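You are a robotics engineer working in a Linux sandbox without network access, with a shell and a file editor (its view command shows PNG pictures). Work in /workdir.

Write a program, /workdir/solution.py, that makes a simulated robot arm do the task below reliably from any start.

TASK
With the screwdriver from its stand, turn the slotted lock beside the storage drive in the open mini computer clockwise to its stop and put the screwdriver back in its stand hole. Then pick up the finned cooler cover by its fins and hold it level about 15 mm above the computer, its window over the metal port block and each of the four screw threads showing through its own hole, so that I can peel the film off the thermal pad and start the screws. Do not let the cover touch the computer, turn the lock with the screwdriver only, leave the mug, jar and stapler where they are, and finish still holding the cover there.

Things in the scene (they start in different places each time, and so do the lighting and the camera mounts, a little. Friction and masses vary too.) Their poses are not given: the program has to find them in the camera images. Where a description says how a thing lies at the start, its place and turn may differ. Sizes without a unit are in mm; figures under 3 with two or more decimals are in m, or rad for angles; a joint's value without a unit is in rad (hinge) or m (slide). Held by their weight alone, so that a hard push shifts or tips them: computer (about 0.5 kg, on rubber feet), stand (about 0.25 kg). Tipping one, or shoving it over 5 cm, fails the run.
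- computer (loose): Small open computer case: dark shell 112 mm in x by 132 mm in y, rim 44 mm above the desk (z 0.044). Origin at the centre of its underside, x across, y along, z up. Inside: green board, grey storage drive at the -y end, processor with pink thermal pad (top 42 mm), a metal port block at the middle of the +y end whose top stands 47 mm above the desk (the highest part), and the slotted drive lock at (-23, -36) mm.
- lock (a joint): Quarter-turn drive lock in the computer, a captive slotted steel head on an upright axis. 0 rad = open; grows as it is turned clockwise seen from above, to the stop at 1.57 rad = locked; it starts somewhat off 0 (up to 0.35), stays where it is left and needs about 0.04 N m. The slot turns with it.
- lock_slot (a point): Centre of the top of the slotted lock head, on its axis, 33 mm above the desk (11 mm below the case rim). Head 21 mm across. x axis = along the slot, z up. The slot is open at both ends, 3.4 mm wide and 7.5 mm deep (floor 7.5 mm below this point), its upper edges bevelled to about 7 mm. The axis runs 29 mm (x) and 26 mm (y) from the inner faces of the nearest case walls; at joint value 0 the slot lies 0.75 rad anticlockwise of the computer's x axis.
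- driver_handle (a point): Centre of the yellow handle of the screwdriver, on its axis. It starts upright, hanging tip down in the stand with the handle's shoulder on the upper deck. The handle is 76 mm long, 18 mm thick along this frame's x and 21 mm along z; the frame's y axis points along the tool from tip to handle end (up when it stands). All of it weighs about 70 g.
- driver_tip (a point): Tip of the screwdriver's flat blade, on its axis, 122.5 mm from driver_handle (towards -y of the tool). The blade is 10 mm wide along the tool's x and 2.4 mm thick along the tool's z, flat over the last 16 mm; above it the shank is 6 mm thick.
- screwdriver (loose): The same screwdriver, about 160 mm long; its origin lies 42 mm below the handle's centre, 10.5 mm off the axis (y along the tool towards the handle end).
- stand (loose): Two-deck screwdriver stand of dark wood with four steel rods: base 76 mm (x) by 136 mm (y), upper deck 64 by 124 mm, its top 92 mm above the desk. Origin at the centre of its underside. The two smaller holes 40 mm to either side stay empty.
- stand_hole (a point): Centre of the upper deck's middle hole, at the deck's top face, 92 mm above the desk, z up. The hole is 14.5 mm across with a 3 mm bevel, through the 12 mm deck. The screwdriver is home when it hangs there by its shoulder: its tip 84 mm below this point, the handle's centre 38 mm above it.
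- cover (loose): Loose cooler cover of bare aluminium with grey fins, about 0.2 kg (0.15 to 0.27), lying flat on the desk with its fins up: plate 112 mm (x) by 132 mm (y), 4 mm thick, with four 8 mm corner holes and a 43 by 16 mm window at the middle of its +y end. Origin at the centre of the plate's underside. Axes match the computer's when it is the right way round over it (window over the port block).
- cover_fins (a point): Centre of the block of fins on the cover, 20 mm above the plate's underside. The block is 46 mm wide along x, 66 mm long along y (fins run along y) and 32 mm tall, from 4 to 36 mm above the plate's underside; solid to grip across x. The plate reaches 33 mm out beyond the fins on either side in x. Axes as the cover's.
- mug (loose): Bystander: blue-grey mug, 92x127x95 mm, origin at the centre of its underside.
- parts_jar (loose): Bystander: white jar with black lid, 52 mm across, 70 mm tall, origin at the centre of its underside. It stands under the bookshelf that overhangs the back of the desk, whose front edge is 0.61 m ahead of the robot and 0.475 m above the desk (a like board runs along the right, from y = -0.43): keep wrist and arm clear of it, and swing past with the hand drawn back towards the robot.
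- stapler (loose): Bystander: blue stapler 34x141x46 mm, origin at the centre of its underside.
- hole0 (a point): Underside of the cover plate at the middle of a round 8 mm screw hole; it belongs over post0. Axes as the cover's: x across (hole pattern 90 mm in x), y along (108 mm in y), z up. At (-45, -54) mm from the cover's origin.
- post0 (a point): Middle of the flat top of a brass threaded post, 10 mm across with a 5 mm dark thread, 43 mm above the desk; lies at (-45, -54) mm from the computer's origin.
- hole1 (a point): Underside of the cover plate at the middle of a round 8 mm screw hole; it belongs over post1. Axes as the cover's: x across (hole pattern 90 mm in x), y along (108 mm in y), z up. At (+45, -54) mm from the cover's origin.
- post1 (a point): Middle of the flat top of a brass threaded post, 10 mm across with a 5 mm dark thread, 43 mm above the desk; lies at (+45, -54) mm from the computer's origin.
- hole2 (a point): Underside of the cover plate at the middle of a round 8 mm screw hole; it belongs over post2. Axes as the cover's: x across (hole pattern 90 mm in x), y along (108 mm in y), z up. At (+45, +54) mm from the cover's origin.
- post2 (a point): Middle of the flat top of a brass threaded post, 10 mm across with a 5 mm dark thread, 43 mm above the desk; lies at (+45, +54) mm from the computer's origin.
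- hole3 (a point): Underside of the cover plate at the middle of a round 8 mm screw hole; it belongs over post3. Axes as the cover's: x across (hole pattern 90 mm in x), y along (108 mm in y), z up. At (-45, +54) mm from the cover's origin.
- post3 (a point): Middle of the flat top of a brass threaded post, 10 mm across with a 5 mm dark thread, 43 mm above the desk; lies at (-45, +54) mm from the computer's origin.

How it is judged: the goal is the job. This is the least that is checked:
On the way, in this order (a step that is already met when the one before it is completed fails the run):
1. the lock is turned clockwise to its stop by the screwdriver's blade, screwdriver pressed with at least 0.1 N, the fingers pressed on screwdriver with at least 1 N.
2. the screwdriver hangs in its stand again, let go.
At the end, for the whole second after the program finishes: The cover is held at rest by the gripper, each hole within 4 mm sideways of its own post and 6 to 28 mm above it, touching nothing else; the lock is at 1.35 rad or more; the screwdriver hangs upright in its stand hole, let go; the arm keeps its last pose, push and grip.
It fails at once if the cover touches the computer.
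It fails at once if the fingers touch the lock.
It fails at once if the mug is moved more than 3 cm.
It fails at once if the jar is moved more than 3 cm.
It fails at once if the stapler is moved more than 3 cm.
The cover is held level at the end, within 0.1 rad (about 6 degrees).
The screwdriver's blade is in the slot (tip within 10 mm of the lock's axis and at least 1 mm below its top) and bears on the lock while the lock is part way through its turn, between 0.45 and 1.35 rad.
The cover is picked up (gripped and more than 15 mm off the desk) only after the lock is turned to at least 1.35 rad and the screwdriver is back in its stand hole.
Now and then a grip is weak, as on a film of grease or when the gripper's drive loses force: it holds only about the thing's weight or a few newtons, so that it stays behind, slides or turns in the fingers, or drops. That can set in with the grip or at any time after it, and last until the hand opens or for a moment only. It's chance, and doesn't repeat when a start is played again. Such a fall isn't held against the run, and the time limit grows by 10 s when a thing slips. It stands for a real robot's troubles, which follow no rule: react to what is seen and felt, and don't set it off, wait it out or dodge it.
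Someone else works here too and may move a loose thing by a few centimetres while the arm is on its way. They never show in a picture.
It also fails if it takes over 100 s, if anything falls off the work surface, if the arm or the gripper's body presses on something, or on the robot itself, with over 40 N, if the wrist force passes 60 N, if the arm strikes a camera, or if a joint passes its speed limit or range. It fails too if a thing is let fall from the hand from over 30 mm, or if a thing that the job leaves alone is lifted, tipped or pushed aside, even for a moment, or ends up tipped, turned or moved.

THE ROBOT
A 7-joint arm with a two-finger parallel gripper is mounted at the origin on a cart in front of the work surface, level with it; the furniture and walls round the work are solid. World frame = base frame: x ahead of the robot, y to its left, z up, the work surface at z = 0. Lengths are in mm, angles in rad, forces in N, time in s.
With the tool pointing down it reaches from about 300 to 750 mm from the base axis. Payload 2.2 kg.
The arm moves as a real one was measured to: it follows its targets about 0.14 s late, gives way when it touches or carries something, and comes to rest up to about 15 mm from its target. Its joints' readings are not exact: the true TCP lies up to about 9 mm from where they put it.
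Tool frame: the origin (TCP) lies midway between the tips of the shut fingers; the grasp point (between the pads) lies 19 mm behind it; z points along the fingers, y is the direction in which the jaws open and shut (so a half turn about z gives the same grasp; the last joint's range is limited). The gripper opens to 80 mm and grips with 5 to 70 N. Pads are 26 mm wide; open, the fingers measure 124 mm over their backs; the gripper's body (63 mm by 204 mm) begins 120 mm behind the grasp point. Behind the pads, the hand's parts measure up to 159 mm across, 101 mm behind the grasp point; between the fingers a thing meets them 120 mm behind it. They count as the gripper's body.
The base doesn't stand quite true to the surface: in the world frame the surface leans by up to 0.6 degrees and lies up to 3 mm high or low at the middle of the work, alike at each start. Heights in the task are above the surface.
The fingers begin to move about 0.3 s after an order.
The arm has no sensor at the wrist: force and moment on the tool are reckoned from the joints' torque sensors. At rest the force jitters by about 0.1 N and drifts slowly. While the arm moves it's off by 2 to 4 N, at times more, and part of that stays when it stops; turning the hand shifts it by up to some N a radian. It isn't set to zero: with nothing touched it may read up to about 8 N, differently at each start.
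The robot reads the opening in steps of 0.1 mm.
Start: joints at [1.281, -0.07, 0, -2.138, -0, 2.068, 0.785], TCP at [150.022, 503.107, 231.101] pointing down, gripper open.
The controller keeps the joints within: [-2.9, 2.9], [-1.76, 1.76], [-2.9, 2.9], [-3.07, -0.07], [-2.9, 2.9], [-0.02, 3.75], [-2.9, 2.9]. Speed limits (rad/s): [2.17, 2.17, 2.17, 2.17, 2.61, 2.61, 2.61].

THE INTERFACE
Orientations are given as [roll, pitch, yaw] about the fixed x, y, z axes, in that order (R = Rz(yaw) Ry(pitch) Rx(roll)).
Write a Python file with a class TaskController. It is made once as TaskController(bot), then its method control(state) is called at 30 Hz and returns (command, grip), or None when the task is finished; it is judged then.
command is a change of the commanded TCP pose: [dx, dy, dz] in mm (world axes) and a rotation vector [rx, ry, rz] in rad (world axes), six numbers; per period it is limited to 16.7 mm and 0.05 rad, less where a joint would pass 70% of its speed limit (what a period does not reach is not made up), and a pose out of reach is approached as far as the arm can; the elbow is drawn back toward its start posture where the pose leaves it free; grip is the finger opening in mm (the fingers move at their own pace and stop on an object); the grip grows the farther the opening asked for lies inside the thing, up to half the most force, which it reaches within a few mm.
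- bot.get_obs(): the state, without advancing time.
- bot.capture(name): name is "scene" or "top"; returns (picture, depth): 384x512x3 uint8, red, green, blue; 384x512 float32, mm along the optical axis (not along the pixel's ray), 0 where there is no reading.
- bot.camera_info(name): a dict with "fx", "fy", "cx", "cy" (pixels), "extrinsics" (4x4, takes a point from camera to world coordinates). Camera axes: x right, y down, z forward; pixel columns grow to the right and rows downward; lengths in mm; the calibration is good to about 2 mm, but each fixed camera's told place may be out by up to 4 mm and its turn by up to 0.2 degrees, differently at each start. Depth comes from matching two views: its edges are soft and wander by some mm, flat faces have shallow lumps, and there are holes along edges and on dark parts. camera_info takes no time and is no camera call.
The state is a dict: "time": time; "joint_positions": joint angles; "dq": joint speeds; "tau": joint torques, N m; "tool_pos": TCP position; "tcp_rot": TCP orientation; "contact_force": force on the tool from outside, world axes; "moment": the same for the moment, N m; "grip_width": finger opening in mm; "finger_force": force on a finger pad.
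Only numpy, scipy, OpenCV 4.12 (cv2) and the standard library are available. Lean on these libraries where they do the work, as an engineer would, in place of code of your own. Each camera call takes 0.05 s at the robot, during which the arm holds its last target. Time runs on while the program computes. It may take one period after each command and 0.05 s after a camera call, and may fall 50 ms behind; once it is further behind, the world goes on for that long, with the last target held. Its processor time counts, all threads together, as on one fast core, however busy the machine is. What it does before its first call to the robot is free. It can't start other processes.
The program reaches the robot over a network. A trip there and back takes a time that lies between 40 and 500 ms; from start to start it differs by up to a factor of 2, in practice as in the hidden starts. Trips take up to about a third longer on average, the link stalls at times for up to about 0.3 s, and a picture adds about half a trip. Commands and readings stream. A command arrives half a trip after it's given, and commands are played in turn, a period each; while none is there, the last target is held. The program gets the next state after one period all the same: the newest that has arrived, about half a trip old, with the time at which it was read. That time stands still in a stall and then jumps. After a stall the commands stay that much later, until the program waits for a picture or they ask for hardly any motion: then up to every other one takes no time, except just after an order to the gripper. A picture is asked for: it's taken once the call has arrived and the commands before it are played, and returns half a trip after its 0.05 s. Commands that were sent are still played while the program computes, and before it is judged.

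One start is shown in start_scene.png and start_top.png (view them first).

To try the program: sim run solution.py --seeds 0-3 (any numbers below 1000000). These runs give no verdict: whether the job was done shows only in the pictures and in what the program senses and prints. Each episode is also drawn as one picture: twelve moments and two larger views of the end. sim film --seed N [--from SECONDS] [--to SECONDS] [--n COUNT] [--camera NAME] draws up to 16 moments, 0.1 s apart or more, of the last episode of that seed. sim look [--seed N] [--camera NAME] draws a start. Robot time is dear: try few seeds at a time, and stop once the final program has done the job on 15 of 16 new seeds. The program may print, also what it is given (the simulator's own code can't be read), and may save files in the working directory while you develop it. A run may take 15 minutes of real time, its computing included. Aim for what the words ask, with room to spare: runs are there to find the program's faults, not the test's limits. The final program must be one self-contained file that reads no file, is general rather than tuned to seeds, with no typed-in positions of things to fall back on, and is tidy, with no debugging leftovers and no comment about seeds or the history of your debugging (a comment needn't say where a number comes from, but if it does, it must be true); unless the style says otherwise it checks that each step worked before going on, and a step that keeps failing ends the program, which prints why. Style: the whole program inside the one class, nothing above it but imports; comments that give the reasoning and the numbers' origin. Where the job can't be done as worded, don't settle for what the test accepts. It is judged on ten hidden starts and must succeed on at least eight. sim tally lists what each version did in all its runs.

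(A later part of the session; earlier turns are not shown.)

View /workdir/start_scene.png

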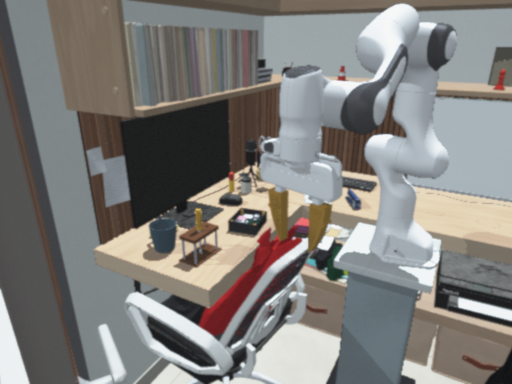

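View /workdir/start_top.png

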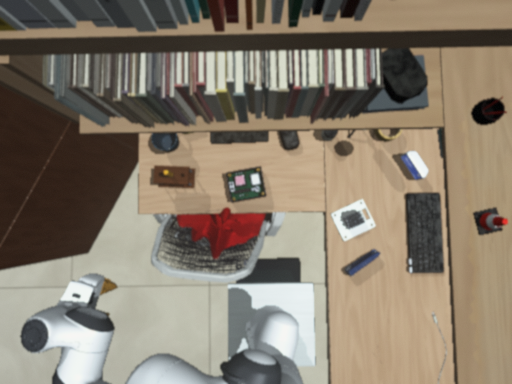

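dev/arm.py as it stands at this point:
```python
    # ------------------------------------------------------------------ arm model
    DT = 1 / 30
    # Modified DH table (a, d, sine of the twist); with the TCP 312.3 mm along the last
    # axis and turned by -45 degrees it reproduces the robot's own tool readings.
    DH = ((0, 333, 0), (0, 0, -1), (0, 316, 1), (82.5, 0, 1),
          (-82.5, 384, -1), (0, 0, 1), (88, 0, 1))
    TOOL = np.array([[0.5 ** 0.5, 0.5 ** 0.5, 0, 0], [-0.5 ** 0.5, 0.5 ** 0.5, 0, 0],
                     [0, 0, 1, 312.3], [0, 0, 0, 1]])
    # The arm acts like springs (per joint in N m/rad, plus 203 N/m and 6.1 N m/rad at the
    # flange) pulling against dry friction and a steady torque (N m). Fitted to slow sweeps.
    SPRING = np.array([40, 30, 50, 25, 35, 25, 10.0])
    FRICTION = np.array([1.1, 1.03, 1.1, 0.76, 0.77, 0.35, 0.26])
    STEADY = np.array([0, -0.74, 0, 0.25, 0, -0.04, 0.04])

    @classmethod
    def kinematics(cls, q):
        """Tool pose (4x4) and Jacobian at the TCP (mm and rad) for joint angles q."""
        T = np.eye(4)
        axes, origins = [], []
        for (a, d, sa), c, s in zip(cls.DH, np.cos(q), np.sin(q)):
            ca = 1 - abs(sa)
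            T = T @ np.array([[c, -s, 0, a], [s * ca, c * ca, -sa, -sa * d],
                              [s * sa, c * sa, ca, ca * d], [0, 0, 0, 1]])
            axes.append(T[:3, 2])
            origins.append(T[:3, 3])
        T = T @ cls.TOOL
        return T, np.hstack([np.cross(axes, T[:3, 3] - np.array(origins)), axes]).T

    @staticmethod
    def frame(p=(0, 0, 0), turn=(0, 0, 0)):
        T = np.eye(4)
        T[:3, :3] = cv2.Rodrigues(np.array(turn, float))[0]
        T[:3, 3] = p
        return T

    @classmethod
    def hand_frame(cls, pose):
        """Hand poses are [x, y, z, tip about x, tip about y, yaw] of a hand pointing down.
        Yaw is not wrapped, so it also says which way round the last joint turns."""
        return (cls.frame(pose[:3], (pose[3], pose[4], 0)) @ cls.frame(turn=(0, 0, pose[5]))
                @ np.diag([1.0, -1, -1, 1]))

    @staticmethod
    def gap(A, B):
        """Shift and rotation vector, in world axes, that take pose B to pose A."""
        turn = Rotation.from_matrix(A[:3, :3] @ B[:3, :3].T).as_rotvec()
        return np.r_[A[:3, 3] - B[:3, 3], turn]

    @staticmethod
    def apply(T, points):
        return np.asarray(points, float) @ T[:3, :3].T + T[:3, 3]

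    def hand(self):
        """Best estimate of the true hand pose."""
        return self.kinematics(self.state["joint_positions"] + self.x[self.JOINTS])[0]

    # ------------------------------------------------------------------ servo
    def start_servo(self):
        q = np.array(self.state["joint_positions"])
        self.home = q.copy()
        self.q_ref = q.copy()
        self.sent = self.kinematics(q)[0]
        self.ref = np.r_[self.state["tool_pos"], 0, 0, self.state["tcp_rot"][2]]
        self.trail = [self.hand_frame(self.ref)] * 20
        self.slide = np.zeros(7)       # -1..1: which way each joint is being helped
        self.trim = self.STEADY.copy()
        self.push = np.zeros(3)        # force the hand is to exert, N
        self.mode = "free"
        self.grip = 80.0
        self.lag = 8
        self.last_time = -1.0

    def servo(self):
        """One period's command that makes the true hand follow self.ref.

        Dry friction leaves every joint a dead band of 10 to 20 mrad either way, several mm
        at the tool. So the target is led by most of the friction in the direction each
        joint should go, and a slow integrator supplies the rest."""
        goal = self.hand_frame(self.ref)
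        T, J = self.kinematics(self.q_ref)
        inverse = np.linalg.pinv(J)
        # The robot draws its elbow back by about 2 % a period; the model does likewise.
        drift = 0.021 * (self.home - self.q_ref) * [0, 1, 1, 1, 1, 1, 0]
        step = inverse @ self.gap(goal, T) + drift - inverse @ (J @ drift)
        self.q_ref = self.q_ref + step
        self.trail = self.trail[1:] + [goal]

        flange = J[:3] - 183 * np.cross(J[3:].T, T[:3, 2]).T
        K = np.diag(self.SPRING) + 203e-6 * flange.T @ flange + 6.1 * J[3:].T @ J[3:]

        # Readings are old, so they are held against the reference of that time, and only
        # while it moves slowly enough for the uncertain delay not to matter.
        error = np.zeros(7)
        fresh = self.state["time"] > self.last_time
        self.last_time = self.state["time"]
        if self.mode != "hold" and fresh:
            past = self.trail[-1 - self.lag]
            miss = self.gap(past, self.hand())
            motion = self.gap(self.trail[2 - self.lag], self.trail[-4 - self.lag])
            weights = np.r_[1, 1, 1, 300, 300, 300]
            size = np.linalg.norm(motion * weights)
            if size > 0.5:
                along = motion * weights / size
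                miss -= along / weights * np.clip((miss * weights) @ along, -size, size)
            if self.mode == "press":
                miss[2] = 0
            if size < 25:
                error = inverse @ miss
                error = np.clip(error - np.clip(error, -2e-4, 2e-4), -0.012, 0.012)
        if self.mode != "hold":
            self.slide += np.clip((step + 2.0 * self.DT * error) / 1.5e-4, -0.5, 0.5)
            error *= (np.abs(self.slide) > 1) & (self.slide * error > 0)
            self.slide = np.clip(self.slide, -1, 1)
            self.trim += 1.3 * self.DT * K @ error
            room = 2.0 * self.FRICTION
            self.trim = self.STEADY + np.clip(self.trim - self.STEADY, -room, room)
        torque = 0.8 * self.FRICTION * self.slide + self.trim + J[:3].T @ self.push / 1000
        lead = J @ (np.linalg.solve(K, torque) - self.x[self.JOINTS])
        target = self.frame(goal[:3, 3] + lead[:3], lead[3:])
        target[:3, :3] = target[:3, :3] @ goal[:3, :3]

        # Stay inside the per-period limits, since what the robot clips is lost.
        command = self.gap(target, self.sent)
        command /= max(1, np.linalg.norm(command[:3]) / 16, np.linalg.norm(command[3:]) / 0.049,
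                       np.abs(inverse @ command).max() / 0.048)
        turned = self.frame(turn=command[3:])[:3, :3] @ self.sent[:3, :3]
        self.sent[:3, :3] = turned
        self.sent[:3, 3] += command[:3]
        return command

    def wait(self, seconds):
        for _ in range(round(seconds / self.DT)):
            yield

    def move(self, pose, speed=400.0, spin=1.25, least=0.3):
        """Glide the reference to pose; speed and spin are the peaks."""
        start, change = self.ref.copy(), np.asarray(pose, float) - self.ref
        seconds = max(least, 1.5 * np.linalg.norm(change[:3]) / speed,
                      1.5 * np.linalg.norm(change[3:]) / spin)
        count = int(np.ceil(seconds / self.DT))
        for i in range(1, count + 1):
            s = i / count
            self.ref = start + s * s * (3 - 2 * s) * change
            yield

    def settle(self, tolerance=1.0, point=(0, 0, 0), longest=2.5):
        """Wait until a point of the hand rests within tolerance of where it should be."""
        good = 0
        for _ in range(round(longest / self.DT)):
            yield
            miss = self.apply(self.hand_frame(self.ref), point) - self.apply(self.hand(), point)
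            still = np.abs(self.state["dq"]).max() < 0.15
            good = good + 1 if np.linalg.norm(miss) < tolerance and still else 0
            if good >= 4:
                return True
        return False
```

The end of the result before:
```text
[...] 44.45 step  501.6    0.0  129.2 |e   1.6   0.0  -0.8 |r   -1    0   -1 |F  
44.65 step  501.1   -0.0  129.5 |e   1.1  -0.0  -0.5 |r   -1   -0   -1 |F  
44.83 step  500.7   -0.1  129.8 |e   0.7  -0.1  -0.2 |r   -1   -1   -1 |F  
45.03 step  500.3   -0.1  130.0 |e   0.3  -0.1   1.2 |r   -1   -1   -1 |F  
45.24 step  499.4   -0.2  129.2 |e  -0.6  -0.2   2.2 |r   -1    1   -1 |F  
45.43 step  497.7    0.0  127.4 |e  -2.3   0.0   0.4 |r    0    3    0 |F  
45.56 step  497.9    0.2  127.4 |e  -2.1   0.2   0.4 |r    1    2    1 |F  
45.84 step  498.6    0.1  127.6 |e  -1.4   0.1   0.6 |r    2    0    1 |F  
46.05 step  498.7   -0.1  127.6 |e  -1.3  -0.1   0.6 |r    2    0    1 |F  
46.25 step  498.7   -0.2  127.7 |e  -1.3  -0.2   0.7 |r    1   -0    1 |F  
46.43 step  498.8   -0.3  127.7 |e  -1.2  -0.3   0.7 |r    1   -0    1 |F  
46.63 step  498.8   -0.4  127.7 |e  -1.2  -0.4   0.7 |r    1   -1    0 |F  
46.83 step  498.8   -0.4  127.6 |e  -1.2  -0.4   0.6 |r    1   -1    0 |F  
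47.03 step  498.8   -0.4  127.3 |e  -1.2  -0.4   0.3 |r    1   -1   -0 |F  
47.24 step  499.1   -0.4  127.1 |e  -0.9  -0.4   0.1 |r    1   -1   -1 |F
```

```bash
cd /workdir; sed -i 's/FRICTION = .*/FRICTION = np.array([1.55, 1.03, 0.72, 0.76, 0.85, 0.36, 0.29])/; s/torque = 0.8 \*/torque = 0.95 */; s/if size < 25:/if size < 12:/' dev/arm.py
cat > dev/vis.py <<'E'
    # ------------------------------------------------------------------ estimate
    # One Kalman filter holds everything that is uncertain. Seeing the fingers and the things
    # in the same pictures ties them together, so camera and joint errors largely cancel.
    CAMERA = {"top": slice(0, 6), "scene": slice(6, 12)}      # shift and turn of each mount
    DESK = slice(12, 15)                                      # height and two slopes
    JOINTS = slice(15, 22)                                    # errors of the joint readings
    LYING = {"computer": slice(22, 25), "stand": slice(25, 28), "cover": slice(28, 31)}
    SLIP = slice(31, 37)                                      # held thing against its nominal place
    BODIES = ("computer", "stand", "cover", "hand", "driver")
    BIAS = 37                                                 # then 2 px values per body and camera
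    DESK_MIDDLE = (500.0, 0.0)                                # only the pivot of the desk's slopes

    def start_estimate(self):
        self.lens = {name: self.bot.camera_info(name) for name in self.CAMERA}
        # Spreads follow the stated bounds: 4 mm, 0.2 degrees, 3 mm, 0.6 degrees, 9 mm at the TCP.
        sigma = np.r_[[2.5] * 3, [0.0022] * 3, [2.5] * 3, [0.0022] * 3, 2, 0.007, 0.007,
                      [0.005] * 7, [1e-3] * 15, [0.12] * 4 * len(self.BODIES)]
        self.x = np.zeros(len(sigma))
        self.P = np.diag(sigma ** 2)
        self.held = None
        self.in_hand = np.eye(4)

    def forget(self, part, sigma):
        self.P[part, :] = 0
        self.P[:, part] = 0
        self.loosen(part, sigma)

    def loosen(self, part, sigma):
        self.P[part, part] += np.diag(np.square(sigma))

    def desk(self, x):
        height, along_x, along_y = x[self.DESK]
        T = self.frame((*self.DESK_MIDDLE, height), (along_y, -along_x, 0))
        return T @ self.frame((-self.DESK_MIDDLE[0], -self.DESK_MIDDLE[1], 0))

    def place(self, body, x=None, q=None):
        """World pose of a camera or body for estimate x and joint readings q."""
        x = self.x if x is None else x
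        if body in self.CAMERA:
            error, T = x[self.CAMERA[body]], np.array(self.lens[body]["extrinsics"], float)
            T[:3, :3] = self.frame(turn=error[3:])[:3, :3] @ T[:3, :3]
            T[:3, 3] += error[:3]
            return T
        if body == "hand" or body == self.held:
            q = self.state["joint_positions"] if q is None else q
            T = self.kinematics(q + x[self.JOINTS])[0]
            slip = x[self.SLIP]
            return T if body == "hand" else T @ self.frame(slip[:3], slip[3:]) @ self.in_hand
        px, py, yaw = x[self.LYING[body]]
        return self.desk(x) @ self.frame((px, py, 0), (0, 0, yaw))

    def twists(self, body, q=None):
        """How a body moves per unit of each estimated value: velocity at the world origin
        and rate of turn, 6 x n."""
        if body in self.CAMERA:
            parts = [self.CAMERA[body]]
        elif body == "hand" or body == self.held:
            parts = [self.JOINTS] if body == "hand" else [self.JOINTS, self.SLIP]
        else:
            parts = [self.DESK, self.LYING[body]]
        A = np.zeros((6, len(self.x)))
        back = np.linalg.inv(self.place(body, q=q))
        for i in np.r_[tuple(parts)]:
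            x = self.x.copy()
            x[i] += 1e-5
            D = (self.place(body, x, q) @ back - np.eye(4)) / 1e-5
            A[:, i] = D[0, 3], D[1, 3], D[2, 3], D[2, 1], D[0, 2], D[1, 0]
        return A

    def correct(self, H, residual, noise):
        """Kalman update; noise is the covariance of the residuals."""
        gain = np.linalg.solve(H @ self.P @ H.T + noise, H @ self.P).T
        self.x = self.x + gain @ residual
        self.P = self.P - gain @ H @ self.P
        self.P = (self.P + self.P.T) / 2

    # ------------------------------------------------------------------ pictures
    def shoot(self, camera):
        """Take a picture and derive the fields the features are found in.

        'cold' is blue minus a share of red, chosen so that the desk gives zero in sun and
        shade alike. Bare metal is then positive; fingers, handle and brass are negative."""
        rgb, depth = self.bot.capture(camera)
        self.state = self.bot.get_obs()
        rgb = rgb.astype(np.float32)
        shot = {"camera": camera, "rgb": rgb, "depth": depth,
                "q": np.array(self.state["joint_positions"]), "width": self.state["grip_width"]}
        if camera not in self.tint:
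            self.survey_desk(shot)
        cold = rgb[..., 2] - self.tint[camera] * rgb[..., 0]
        shot.update(cold=cold, warm=-cold, dark=-0.5 * rgb[..., 1])
        shot["nearest"] = cv2.erode(np.where(depth > 0, depth, 1e4).astype(np.float32),
                                    np.ones((7, 7), np.uint8))
        return shot

    def cloud(self, shot):
        """Each pixel's position over the desk (NaN without depth)."""
        lens, depth = self.lens[shot["camera"]], shot["depth"]
        v, u = np.indices(depth.shape, np.float32)
        z = np.where(depth > 0, depth, np.float32("nan"))
        rays = cv2.merge([(u - float(lens["cx"])) / float(lens["fx"]) * z,
                          (v - float(lens["cy"])) / float(lens["fy"]) * z, z])
        T = np.linalg.inv(self.desk(self.x)) @ self.place(shot["camera"])
        return cv2.transform(rays, T[:3])

    @staticmethod
    def in_reach(points):
        return (points[..., 0] > 200) & (np.hypot(points[..., 0], points[..., 1]) < 780)

    def survey_desk(self, shot):
        """Take the desk's colour, and its plane as this camera's depth sees it."""
        camera, points = shot["camera"], self.cloud(shot)
        flat = self.in_reach(points) & (np.abs(points[..., 2]) < 13)
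        flat = cv2.erode(flat.astype(np.uint8), np.ones((3, 3), np.uint8)) > 0
        colour = np.median(shot["rgb"][flat], axis=0)
        self.tint[camera] = float(colour[2] / colour[0])
        points = points[flat].astype(float)
        terms = np.c_[np.ones(len(points)), points[:, :2] - self.DESK_MIDDLE]
        keep = np.ones(len(points), bool)
        for _ in range(3):
            plane = np.linalg.lstsq(terms[keep], points[keep, 2], rcond=None)[0]
            off = points[:, 2] - terms @ plane
            keep = np.abs(off) < 2.5 * off[keep].std()
        A = self.twists(camera)
        H = -np.array([A[2] + A[3] * self.DESK_MIDDLE[1] - A[4] * self.DESK_MIDDLE[0], -A[4], A[3]])
        H[:, self.DESK] = np.eye(3)
        # The lumps in the depth limit the fit, more so in the slanting view.
        sigma = [0.7, 0.003, 0.0012] if camera == "top" else [1.0, 0.006, 0.003]
        self.correct(H, plane, np.diag(np.square(sigma)))

    def project(self, camera, world):
        """Pixels and depths of world points."""
        lens = self.lens[camera]
        p = self.apply(np.linalg.inv(self.place(camera)), world)
        uv = p[..., :2] / p[..., 2:] * (lens["fx"], lens["fy"]) + (lens["cx"], lens["cy"])
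        return uv, p[..., 2]

    @staticmethod
    def sample(field, uv, how=cv2.INTER_LINEAR):
        grid = np.ascontiguousarray(uv, np.float32).reshape(len(uv), -1, 2)
        values = cv2.remap(field, grid, None, how, borderMode=cv2.BORDER_REPLICATE)
        return values.reshape(uv.shape[:-1])

    # ------------------------------------------------------------------ shapes
    # Finger sections (distance behind the tip, half width, thickness), measured in pictures.
    FINGER = ((0, 12.0, 4.0), (40, 14.0, 21.0), (80, 17.0, 33.0), (112, 18.0, 38.0))
    POSTS = np.array([[-45, -54, 43], [45, -54, 43], [45, 54, 43], [-45, 54, 43.0]])
    LOCK = np.array([-23, -36, 33.0])

    @staticmethod
    def box(width, length, bottom, top, y=0.0):
        return np.array([[i * width / 2, y + j * length / 2, z]
                         for i in (-1, 1) for j in (-1, 1) for z in (bottom, top)])

    @staticmethod
    def rod(*sections):
        """Round body about the z axis from (height, radius) pairs."""
        angles = np.arange(12) * np.pi / 6
        return np.array([[r * np.cos(a), r * np.sin(a), z] for z, r in sections for a in angles])

    def fingers(self, width):
        return [np.array([[i * half, side * (width / 2 + t), -back]
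                          for back, half, thick in self.FINGER for i in (-1, 1) for t in (0, thick)])
                for side in (-1, 1)]

    def parts(self, body, shot):
        """Convex parts of a body: corners, field in which it is brighter than its surround
        (None if it only hides others), least contrast."""
        if body == "hand":
            return [(finger, "warm", 10) for finger in self.fingers(shot["width"])]
        if body == "cover":
            return [(self.box(112, 132, 0, 4), "cold", 8), (self.box(46, 66, 4, 36), None, 0)]
        if body == "computer":
            return [(self.box(112, 132, 0, 44), "dark", 8)]
        deck = [(self.box(64, 124, 80, 92), "dark", 8), (self.box(76, 136, 0, 6), None, 0)]
        if self.driver_home:
            deck.append((self.rod((96, 9), (163, 9.5), (168, 6)), "warm", 12))
        return deck

    def spots(self, body, camera):
        """Small warm blobs: the brass post tops (from the side only the near two are blobs,
        the far ones show their shafts) and the end of the handle from above."""
        if body == "computer":
            return self.POSTS if camera == "top" else self.POSTS[2:]
        if body == "stand" and self.driver_home and camera == "top":
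            return np.array([[0, 0, 166.0]])
        return np.zeros((0, 3))

    def features(self, body, shot, T):
        """Features of a body at pose T that the camera should see, as a list of
        (kind, field, least contrast, body points, image normals)."""
        camera = shot["camera"]
        parts = self.parts(body, shot)
        pixels = [self.project(camera, self.apply(T, corners))[0].astype(np.float32)
                  for corners, _, _ in parts]
        hulls = [cv2.convexHull(uv, returnPoints=False).ravel() for uv in pixels]
        outlines = [uv[hull] for uv, hull in zip(pixels, hulls)]
        if body == self.held:
            hand = self.place("hand", q=shot["q"])
            outlines += [cv2.convexHull(self.project(camera, self.apply(hand, finger))[0]
                                        .astype(np.float32)) for finger in self.fingers(shot["width"])]
        found = []
        for i, (corners, field, contrast) in enumerate(parts):
            handle = body == "stand" and field == "warm"
            if field is None or handle and camera == "top":
                continue
            points, normals = [], []
            for a, b in zip(hulls[i], np.roll(hulls[i], -1)):
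                edge = pixels[i][b] - pixels[i][a]
                length = np.hypot(*edge)
                count = int(length / 2.2 + 0.5)
                for s in (np.arange(count) + 0.5) / max(count, 1):
                    point, uv = corners[a] + s * (corners[b] - corners[a]), pixels[i][a] + s * edge
                    crowded = any(cv2.pointPolygonTest(other, (float(uv[0]), float(uv[1])), True) > -2
                                  for j, other in enumerate(outlines) if j != i)
                    if (handle or not crowded) and not (body == "hand" and point[2] < -100):
                        points.append(point)
                        normals.append((edge[1] / length, -edge[0] / length))
            found.append(("edge", field, contrast, np.reshape(points, (-1, 3)), np.reshape(normals, (-1, 2))))
        spots = self.spots(body, camera)
        found.append(("spot", "warm", 6, spots, np.zeros((len(spots), 2))))
        return [f for f in found if len(f[3])]

    def in_view(self, shot, uv, depth):
        """False where something much nearer to the camera is in the way."""
        inside = (uv > 4).all(-1) & (uv < np.array(shot["depth"].shape[::-1]) - 5).all(-1)
        return inside & (self.sample(shot["nearest"], uv, cv2.INTER_NEAREST) > depth - 110)

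    def response(self, shot, kind, field, uv, normals):
        """Contrast of features placed at uv (last axes: feature, xy)."""
        if kind == "edge":
            return self.sample(shot[field], uv - normals) - self.sample(shot[field], uv + normals)
        ring = np.array([[2.5, 0], [-2.5, 0], [0, 2.5], [0, -2.5]])
        return self.sample(shot[field], uv) - np.mean([self.sample(shot[field], uv + r) for r in ring], 0)

    def search(self, body, shot, T, shifts):
        """Share of a body's features that answer when it is moved from T by each world shift."""
        total, weight = 0, 0
        for kind, field, contrast, points, normals in self.features(body, shot, T):
            uv, depth = self.project(shot["camera"], self.apply(T, points) + shifts[:, None])
            answer = np.tanh(self.response(shot, kind, field, uv, normals) / (3 * contrast))
            worth = 5 if kind == "spot" else 1
            total = total + worth * (answer * self.in_view(shot, uv, depth)).sum(1)
            weight += worth * len(points)
        return total / max(weight, 1) + np.zeros(len(shifts))

    def measure(self, body, shot):
        """Sub-pixel offsets of the features from where the estimate puts them.
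        Returns world points, image directions, offsets, spreads and the count looked for."""
        camera, T = shot["camera"], self.place(body, q=shot["q"])
        rows, wanted = [], 0
        for kind, field, contrast, points, normals in self.features(body, shot, T):
            world = self.apply(T, points)
            uv, depth = self.project(camera, world)
            uv = uv + self.x[self.bias(body, camera)]
            seen = self.in_view(shot, uv, depth)
            wanted += seen.sum()
            if kind == "edge":
                steps = np.arange(-3, 3.01, 0.25)
                line = uv[:, None] + steps[:, None] * normals[:, None]
                side = 0.6 * normals[:, None, ::-1] * (1, -1)
                profile = sum(self.sample(shot[field], line + k * side, cv2.INTER_CUBIC) for k in (-1, 1)) / 2
                drop = profile[:, :-8] - profile[:, 8:]
                n, k = np.arange(len(uv)), drop.argmax(1)
                m = np.clip(k, 2, drop.shape[1] - 3)
                a, b, c = drop[n, m - 2], drop[n, m], drop[n, m + 2]
                offset = steps[4:-4][m] + 0.25 * (a - c) / np.minimum(a - 2 * b + c, -1e-3)
                good = seen & (k > 0) & (k < drop.shape[1] - 1) & (b > contrast) & (np.abs(offset) < 2)
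                rows += [(world[i], normals[i], offset[i], 0.35) for i in np.flatnonzero(good)]
                continue
            grid = np.stack(np.meshgrid(*[np.arange(-3, 3.1, 0.5)] * 2), -1).reshape(-1, 2)
            window = np.exp(-(grid ** 2).sum(1) / (2 * 1.6 ** 2))
            for i in np.flatnonzero(seen):
                centre = uv[i].copy()
                for _ in range(8):
                    patch = self.sample(shot[field], centre + grid)
                    mass = np.maximum(patch - max(0.0, 0.3 * patch.max()), 0) * window
                    centre += mass @ grid / max(mass.sum(), 1e-6)
                offset = centre - uv[i]
                if patch.max() > contrast and np.hypot(*offset) < 2.5:
                    rows += [(world[i], axis, offset @ axis, 0.15) for axis in np.eye(2)]
        return [np.array(column) for column in zip(*rows)], wanted

    def bias(self, body, camera):
        start = self.BIAS + 4 * self.BODIES.index(body) + 2 * (camera == "scene")
        return slice(start, start + 2)

    def sensitivity(self, body, shot, A, world, normals):
        """Change of the offsets along normals per unit of each estimated value."""
        camera = shot["camera"]
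        uv = self.project(camera, world)[0]
        g = np.stack([((self.project(camera, world + 0.1 * e)[0] - uv) * normals).sum(1) * 10
                      for e in np.eye(3)], 1)
        H = np.c_[g, np.cross(world, g)] @ A
        H[:, self.bias(body, camera)] = normals
        return H

    def refine(self, body, shot, shift=(0, 0, 0)):
        """Iterated, outlier-weighted update from one picture, starting with the body moved by
        shift. Returns the share of the visible features that fit (0 if there are too few,
        and then nothing is changed)."""
        camera, prior, spread = shot["camera"], self.x.copy(), self.P.copy()
        A = self.twists(body, shot["q"]) - self.twists(camera)
        if np.any(shift):
            centre = self.place(body, q=shot["q"])[:3, 3]
            H = self.sensitivity(body, shot, A, np.array([centre] * 2), np.eye(2))
            jump = self.project(camera, centre + shift)[0] - self.project(camera, centre)[0]
            self.correct(H, jump, 0.01 * np.eye(2))
        for scale in (1.2, 0.7, 0.45, 0.45):
            rows, wanted = self.measure(body, shot)
            if not rows or len(rows[0]) < 8:
                self.x, self.P = prior, spread
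                return 0.0
            world, normals, offsets, sigma = rows
            H = self.sensitivity(body, shot, A, world, normals)
            # Besides each feature's own scatter, a picture has a small error common to all.
            noise = np.diag(sigma ** 2 * (1 + (offsets / scale) ** 2) ** 2) + 0.06 ** 2 * normals @ normals.T
            residual = offsets + H @ (self.x - prior)
            self.x, self.P = prior, spread
            self.correct(H, residual, noise)
        return float((np.abs(offsets) < 0.7).sum() / max(wanted, len(offsets)))

    @staticmethod
    def shifts(reach, step, axes=np.eye(3)[:2]):
        line = np.arange(-int(reach / step), int(reach / step) + 1) * step
        return np.stack(np.meshgrid(line, line), -1).reshape(-1, 2) @ axes

    def see_carried(self, body, shot, reach):
        """Update from the fingers or the held thing, first sought within reach mm across the view."""
        shifts = self.shifts(reach, 2.0, self.place(shot["camera"])[:3, :2].T)
        score = self.search(body, shot, self.place(body, q=shot["q"]), shifts)
        return self.refine(body, shot, shifts[score.argmax()])

    def best_pose(self, body, shot, centre, yaws, reach):
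        """Best (score, [x, y, yaw]) of a lying body on a grid about centre."""
        shifts, best = self.shifts(reach, 3.0), (-1.0, None)
        for yaw in yaws:
            T = self.desk(self.x) @ self.frame((*centre, 0), (0, 0, yaw))
            score = self.search(body, shot, T, shifts)
            if score.max() > best[0]:
                best = (score.max(), np.r_[centre + shifts[score.argmax(), :2], yaw])
        return best

    def adopt(self, body, shot, pose):
        self.x[self.LYING[body]] = pose
        self.forget(self.LYING[body], [15, 15, 0.2])
        return self.refine(body, shot)

    def detect(self, body, shot):
        """Find a lying body anywhere in a top picture."""
        points = shot.setdefault("points", None)
        if points is None:
            points = shot["points"] = self.cloud(shot)
        z, (red, green, blue) = points[..., 2], cv2.split(shot["rgb"])
        if body == "computer":
            mask, size = (z > 5) & (z < 55) & (green > 1.25 * red) & (green > blue + 4), (100, 120)
        elif body == "stand":
            mask, size = (z > 75) & (z < 108) & (red > 1.25 * green) & (red < 2.4 * green), (60, 120)
        else:
            mask, size = (z > -12) & (z < 48) & (shot["cold"] > 0.13 * blue) & (blue > 70), (112, 132)
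        mask = (mask & self.in_reach(points)).astype(np.uint8)
        count, labels, stats, _ = cv2.connectedComponentsWithStats(
            cv2.morphologyEx(mask, cv2.MORPH_CLOSE, np.ones((3, 3), np.uint8)))
        best = (0.3, None)
        for i in np.flatnonzero(stats[1:, cv2.CC_STAT_AREA] > 120) + 1:
            centre, sides, angle = cv2.minAreaRect(points[(labels == i) & (mask > 0)][:, :2].copy())
            if np.abs(np.sort(sides) - size).max() > 35:
                continue
            yaws = np.radians(angle) + np.add.outer([0, np.pi / 2], [-0.07, 0, 0.07]).ravel()
            best = max(best, self.best_pose(body, shot, np.array(centre), yaws, 12), key=lambda b: b[0])
        if best[1] is None:
            return False
        pose = best[1]
        if body == "stand":
            pose[2] = (pose[2] + np.pi / 2) % np.pi - np.pi / 2
        else:
            # The outline fits both ways round. The cover's window shows the desk, and the
            # computer's port block is bright metal; both lie at the +y end.
            ends = []
            for yaw in (pose[2], pose[2] + np.pi):
                T = self.desk(self.x) @ self.frame((*pose[:2], 0), (0, 0, yaw))
                row = [[x, 54, 47 if body == "computer" else 2] for x in range(-15, 16, 3)]
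                ends.append(self.sample(shot["cold"], self.project("top", self.apply(T, row))[0]).mean())
            if (ends[0] > ends[1]) == (body == "cover"):
                pose[2] += np.pi
            pose[2] = (pose[2] + np.pi) % (2 * np.pi) - np.pi
        return self.adopt(body, shot, pose) > 0.4

E
cat > dev/off.py <<'E'
import numpy as np,cv2,pickle,glob,time
np.set_printoptions(precision=2,suppress=True,linewidth=200)
def load(files=('head','arm','vis')):
    ns={};exec(compile(''.join(open('/workdir/dev/%s.py'%f).read() for f in files),'sol','exec'),ns);return ns['TaskController']
class Bot:
    def __init__(s,info):s.info=info
    def camera_info(s,c):return s.info[c]
    def capture(s,c):return s.pic[c]
    def get_obs(s):return s.obs
def make(C,info,obs):
    c=C.__new__(C);c.bot=Bot(info);c.bot.obs=c.state=obs;c.tint={};c.driver_home=True;c.start_estimate();return c
def draw(c,body,shot,H=28,size=460,txt=''):
    T=c.place(body,q=shot['q']);cam=shot['camera']
    mid={'hand':[0,0,-45],'stand':[0,0,100]}.get(body,[0,0,20]) if body!='driver' else [0,0,50]
    u,v=np.round(c.project(cam,c.apply(T,mid))[0]);k=size/(2*H+1)
    im=cv2.resize(cv2.getRectSubPix(shot['rgb'][...,::-1].astype('u1'),(2*H+1,2*H+1),(u,v)),(size,size),interpolation=cv2.INTER_CUBIC)
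    f=lambda p:tuple(np.round((p-(u,v))*k+size/2-.5).astype(int))
    for ft in c.features(body,shot,T):
        for p in c.project(cam,c.apply(T,ft[3]))[0]: cv2.circle(im,f(p),1,(255,0,255),-1)
    rows,w=c.measure(body,shot)
    if rows:
        uv=c.project(cam,rows[0])[0]+c.x[c.bias(body,cam)]
        for p,n,o in zip(uv,rows[1],rows[2]): cv2.circle(im,f(p+n*o),2,(0,255,0) if abs(o)<.7 else (0,0,255),-1)
    cv2.putText(im,txt,(3,16),0,.55,(0,255,255),2)
    return im
def sheet(ims,n=4,name='a'):
    ims=list(ims)
    while len(ims)%n: ims.append(ims[0]*0)
    cv2.imwrite('/workdir/pics/%s.png'%name,np.vstack([np.hstack(ims[i:i+n]) for i in range(0,len(ims),n)]))
E
cat > dev/t1.py <<'E'
from off import *
C=load();ims=[]
for f in sorted(glob.glob('data/g*'),key=lambda f:int(f[6:].split('_')[0])):
    d=pickle.load(open(f,'rb'));c=make(C,{k:d[k+'_info'] for k in('top','scene')},d['obs']);c.bot.pic={k:d[k][0] for k in('top','scene')}
    t0=time.process_time();top=c.shoot('top');sc=c.shoot('scene');t1=time.process_time()
    ok=[c.detect(b,top) for b in c.LYING];t2=time.process_time()
    r=[c.see_carried(b,sc,14) for b in c.LYING];t3=time.process_time()
    print(ok,np.array(r),c.x[22:31],'%.2f %.2f %.2f'%(t1-t0,t2-t1,t3-t2));print('     ',c.x[37:49])
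    for b in c.LYING: ims+=[draw(c,b,top,size=320),draw(c,b,sc,size=320)]
sheet(ims[:36],6)
E
OMP_NUM_THREADS=1 python3 dev/t1.py
```

View /workdir/pics/a.png

```text
[True, True, True] [1.   0.94 0.  ] [ 505.19   98.65    0.16  511.95  347.81    0.26  444.48 -253.      2.26] 0.07 0.24 0.08
      [-0.03 -0.05  0.05  0.07  0.03  0.04 -0.04  0.03 -0.   -0.    0.    0.  ]
[True, True, True] [0.95 0.84 0.75] [ 543.05 -220.79   -0.04  498.79  332.94    0.01  481.83   78.21   -3.13] 0.05 0.20 0.10
      [-0.03 -0.04  0.05 -0.05  0.02 -0.01  0.    0.06  0.05  0.03 -0.05  0.06]
[True, False, True] [0.   0.41 1.  ] [ 533.17 -287.73   -0.1   492.58    1.88    1.53  511.34  302.39    2.17] 0.05 0.18 0.08
      [-0.    0.    0.    0.    0.    0.   -0.    0.02  0.01 -0.   -0.01 -0.01]
[True, False, True] [0.97 0.35 1.  ] [ 516.66  323.55   -3.1   513.05   -8.62    1.56  529.63 -292.52    0.42] 0.05 0.21 0.10
      [ 0.04  0.07 -0.09  0.07  0.    0.   -0.    0.02 -0.04 -0.06  0.08 -0.04]
[True, True, True] [0.91 0.76 1.  ] [ 501.89  114.87    2.95  550.91  276.39   -0.17  400.18 -299.75    1.88] 0.05 0.28 0.06
      [ 0.01 -0.02  0.02  0.11  0.02  0.01 -0.01  0.03 -0.02  0.02 -0.02 -0.09]
[True, True, True] [0.93 0.81 1.  ] [ 501.03   50.83    0.18  554.02  339.48    0.22  501.6  -205.3     1.29] 0.06 0.13 0.06
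      [ 0.01 -0.06  0.05  0.13  0.02  0.05 -0.04 -0.01 -0.02  0.01 -0.01 -0.07]
[True, True, True] [0.  0.9 1. ] [ 526.99 -348.13    0.24  514.71  274.79    0.2   500.57  -41.19   -1.55] 0.04 0.13 0.05
      [ 0.01 -0.    0.    0.    0.   -0.01  0.01  0.04  0.    0.02 -0.03 -0.03]
[True, False, True] [0.97 0.31 1.  ] [ 498.1   314.6     0.23  509.63   88.55    1.35  480.41 -221.14    3.13] 0.04 0.10 0.05
      [ 0.02  0.04 -0.05  0.06  0.    0.   -0.   -0.01 -0.   -0.06  0.06  0.06]
[True, False, True] [1.   0.57 1.  ] [ 514.59 -231.46   -0.09  462.79   28.63    1.62  518.23  308.95   -0.18] 0.05 0.12 0.05
      [ 0.02  0.03 -0.05 -0.02  0.    0.   -0.    0.02 -0.   -0.04  0.03  0.01]
[True, False, True] [1.   0.86 1.  ] [ 444.59 -304.9     0.14  550.91   91.24   -0.26  525.69  286.82    1.32] 0.05 0.12 0.05
      [ 0.01  0.04 -0.04 -0.03  0.    0.   -0.    0.01  0.   -0.06  0.04  0.03]
[False, True, True] [0.33 0.   0.9 ] [   0.     -0.      0.    489.68 -256.58   -0.26  507.86  119.32    1.46] 0.06 0.14 0.08
      [ 0.    0.   -0.02 -0.02 -0.    0.    0.    0.   -0.   -0.03  0.02  0.  ]
[True, True, True] [0.89 1.   1.  ] [ 496.96 -242.08    0.08  511.66  297.71    0.07  514.97  -20.32   -3.15] 0.07 0.20 0.09
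      [-0.01  0.02 -0.01 -0.06  0.   -0.01  0.01  0.04  0.02 -0.01 -0.01  0.06]
```

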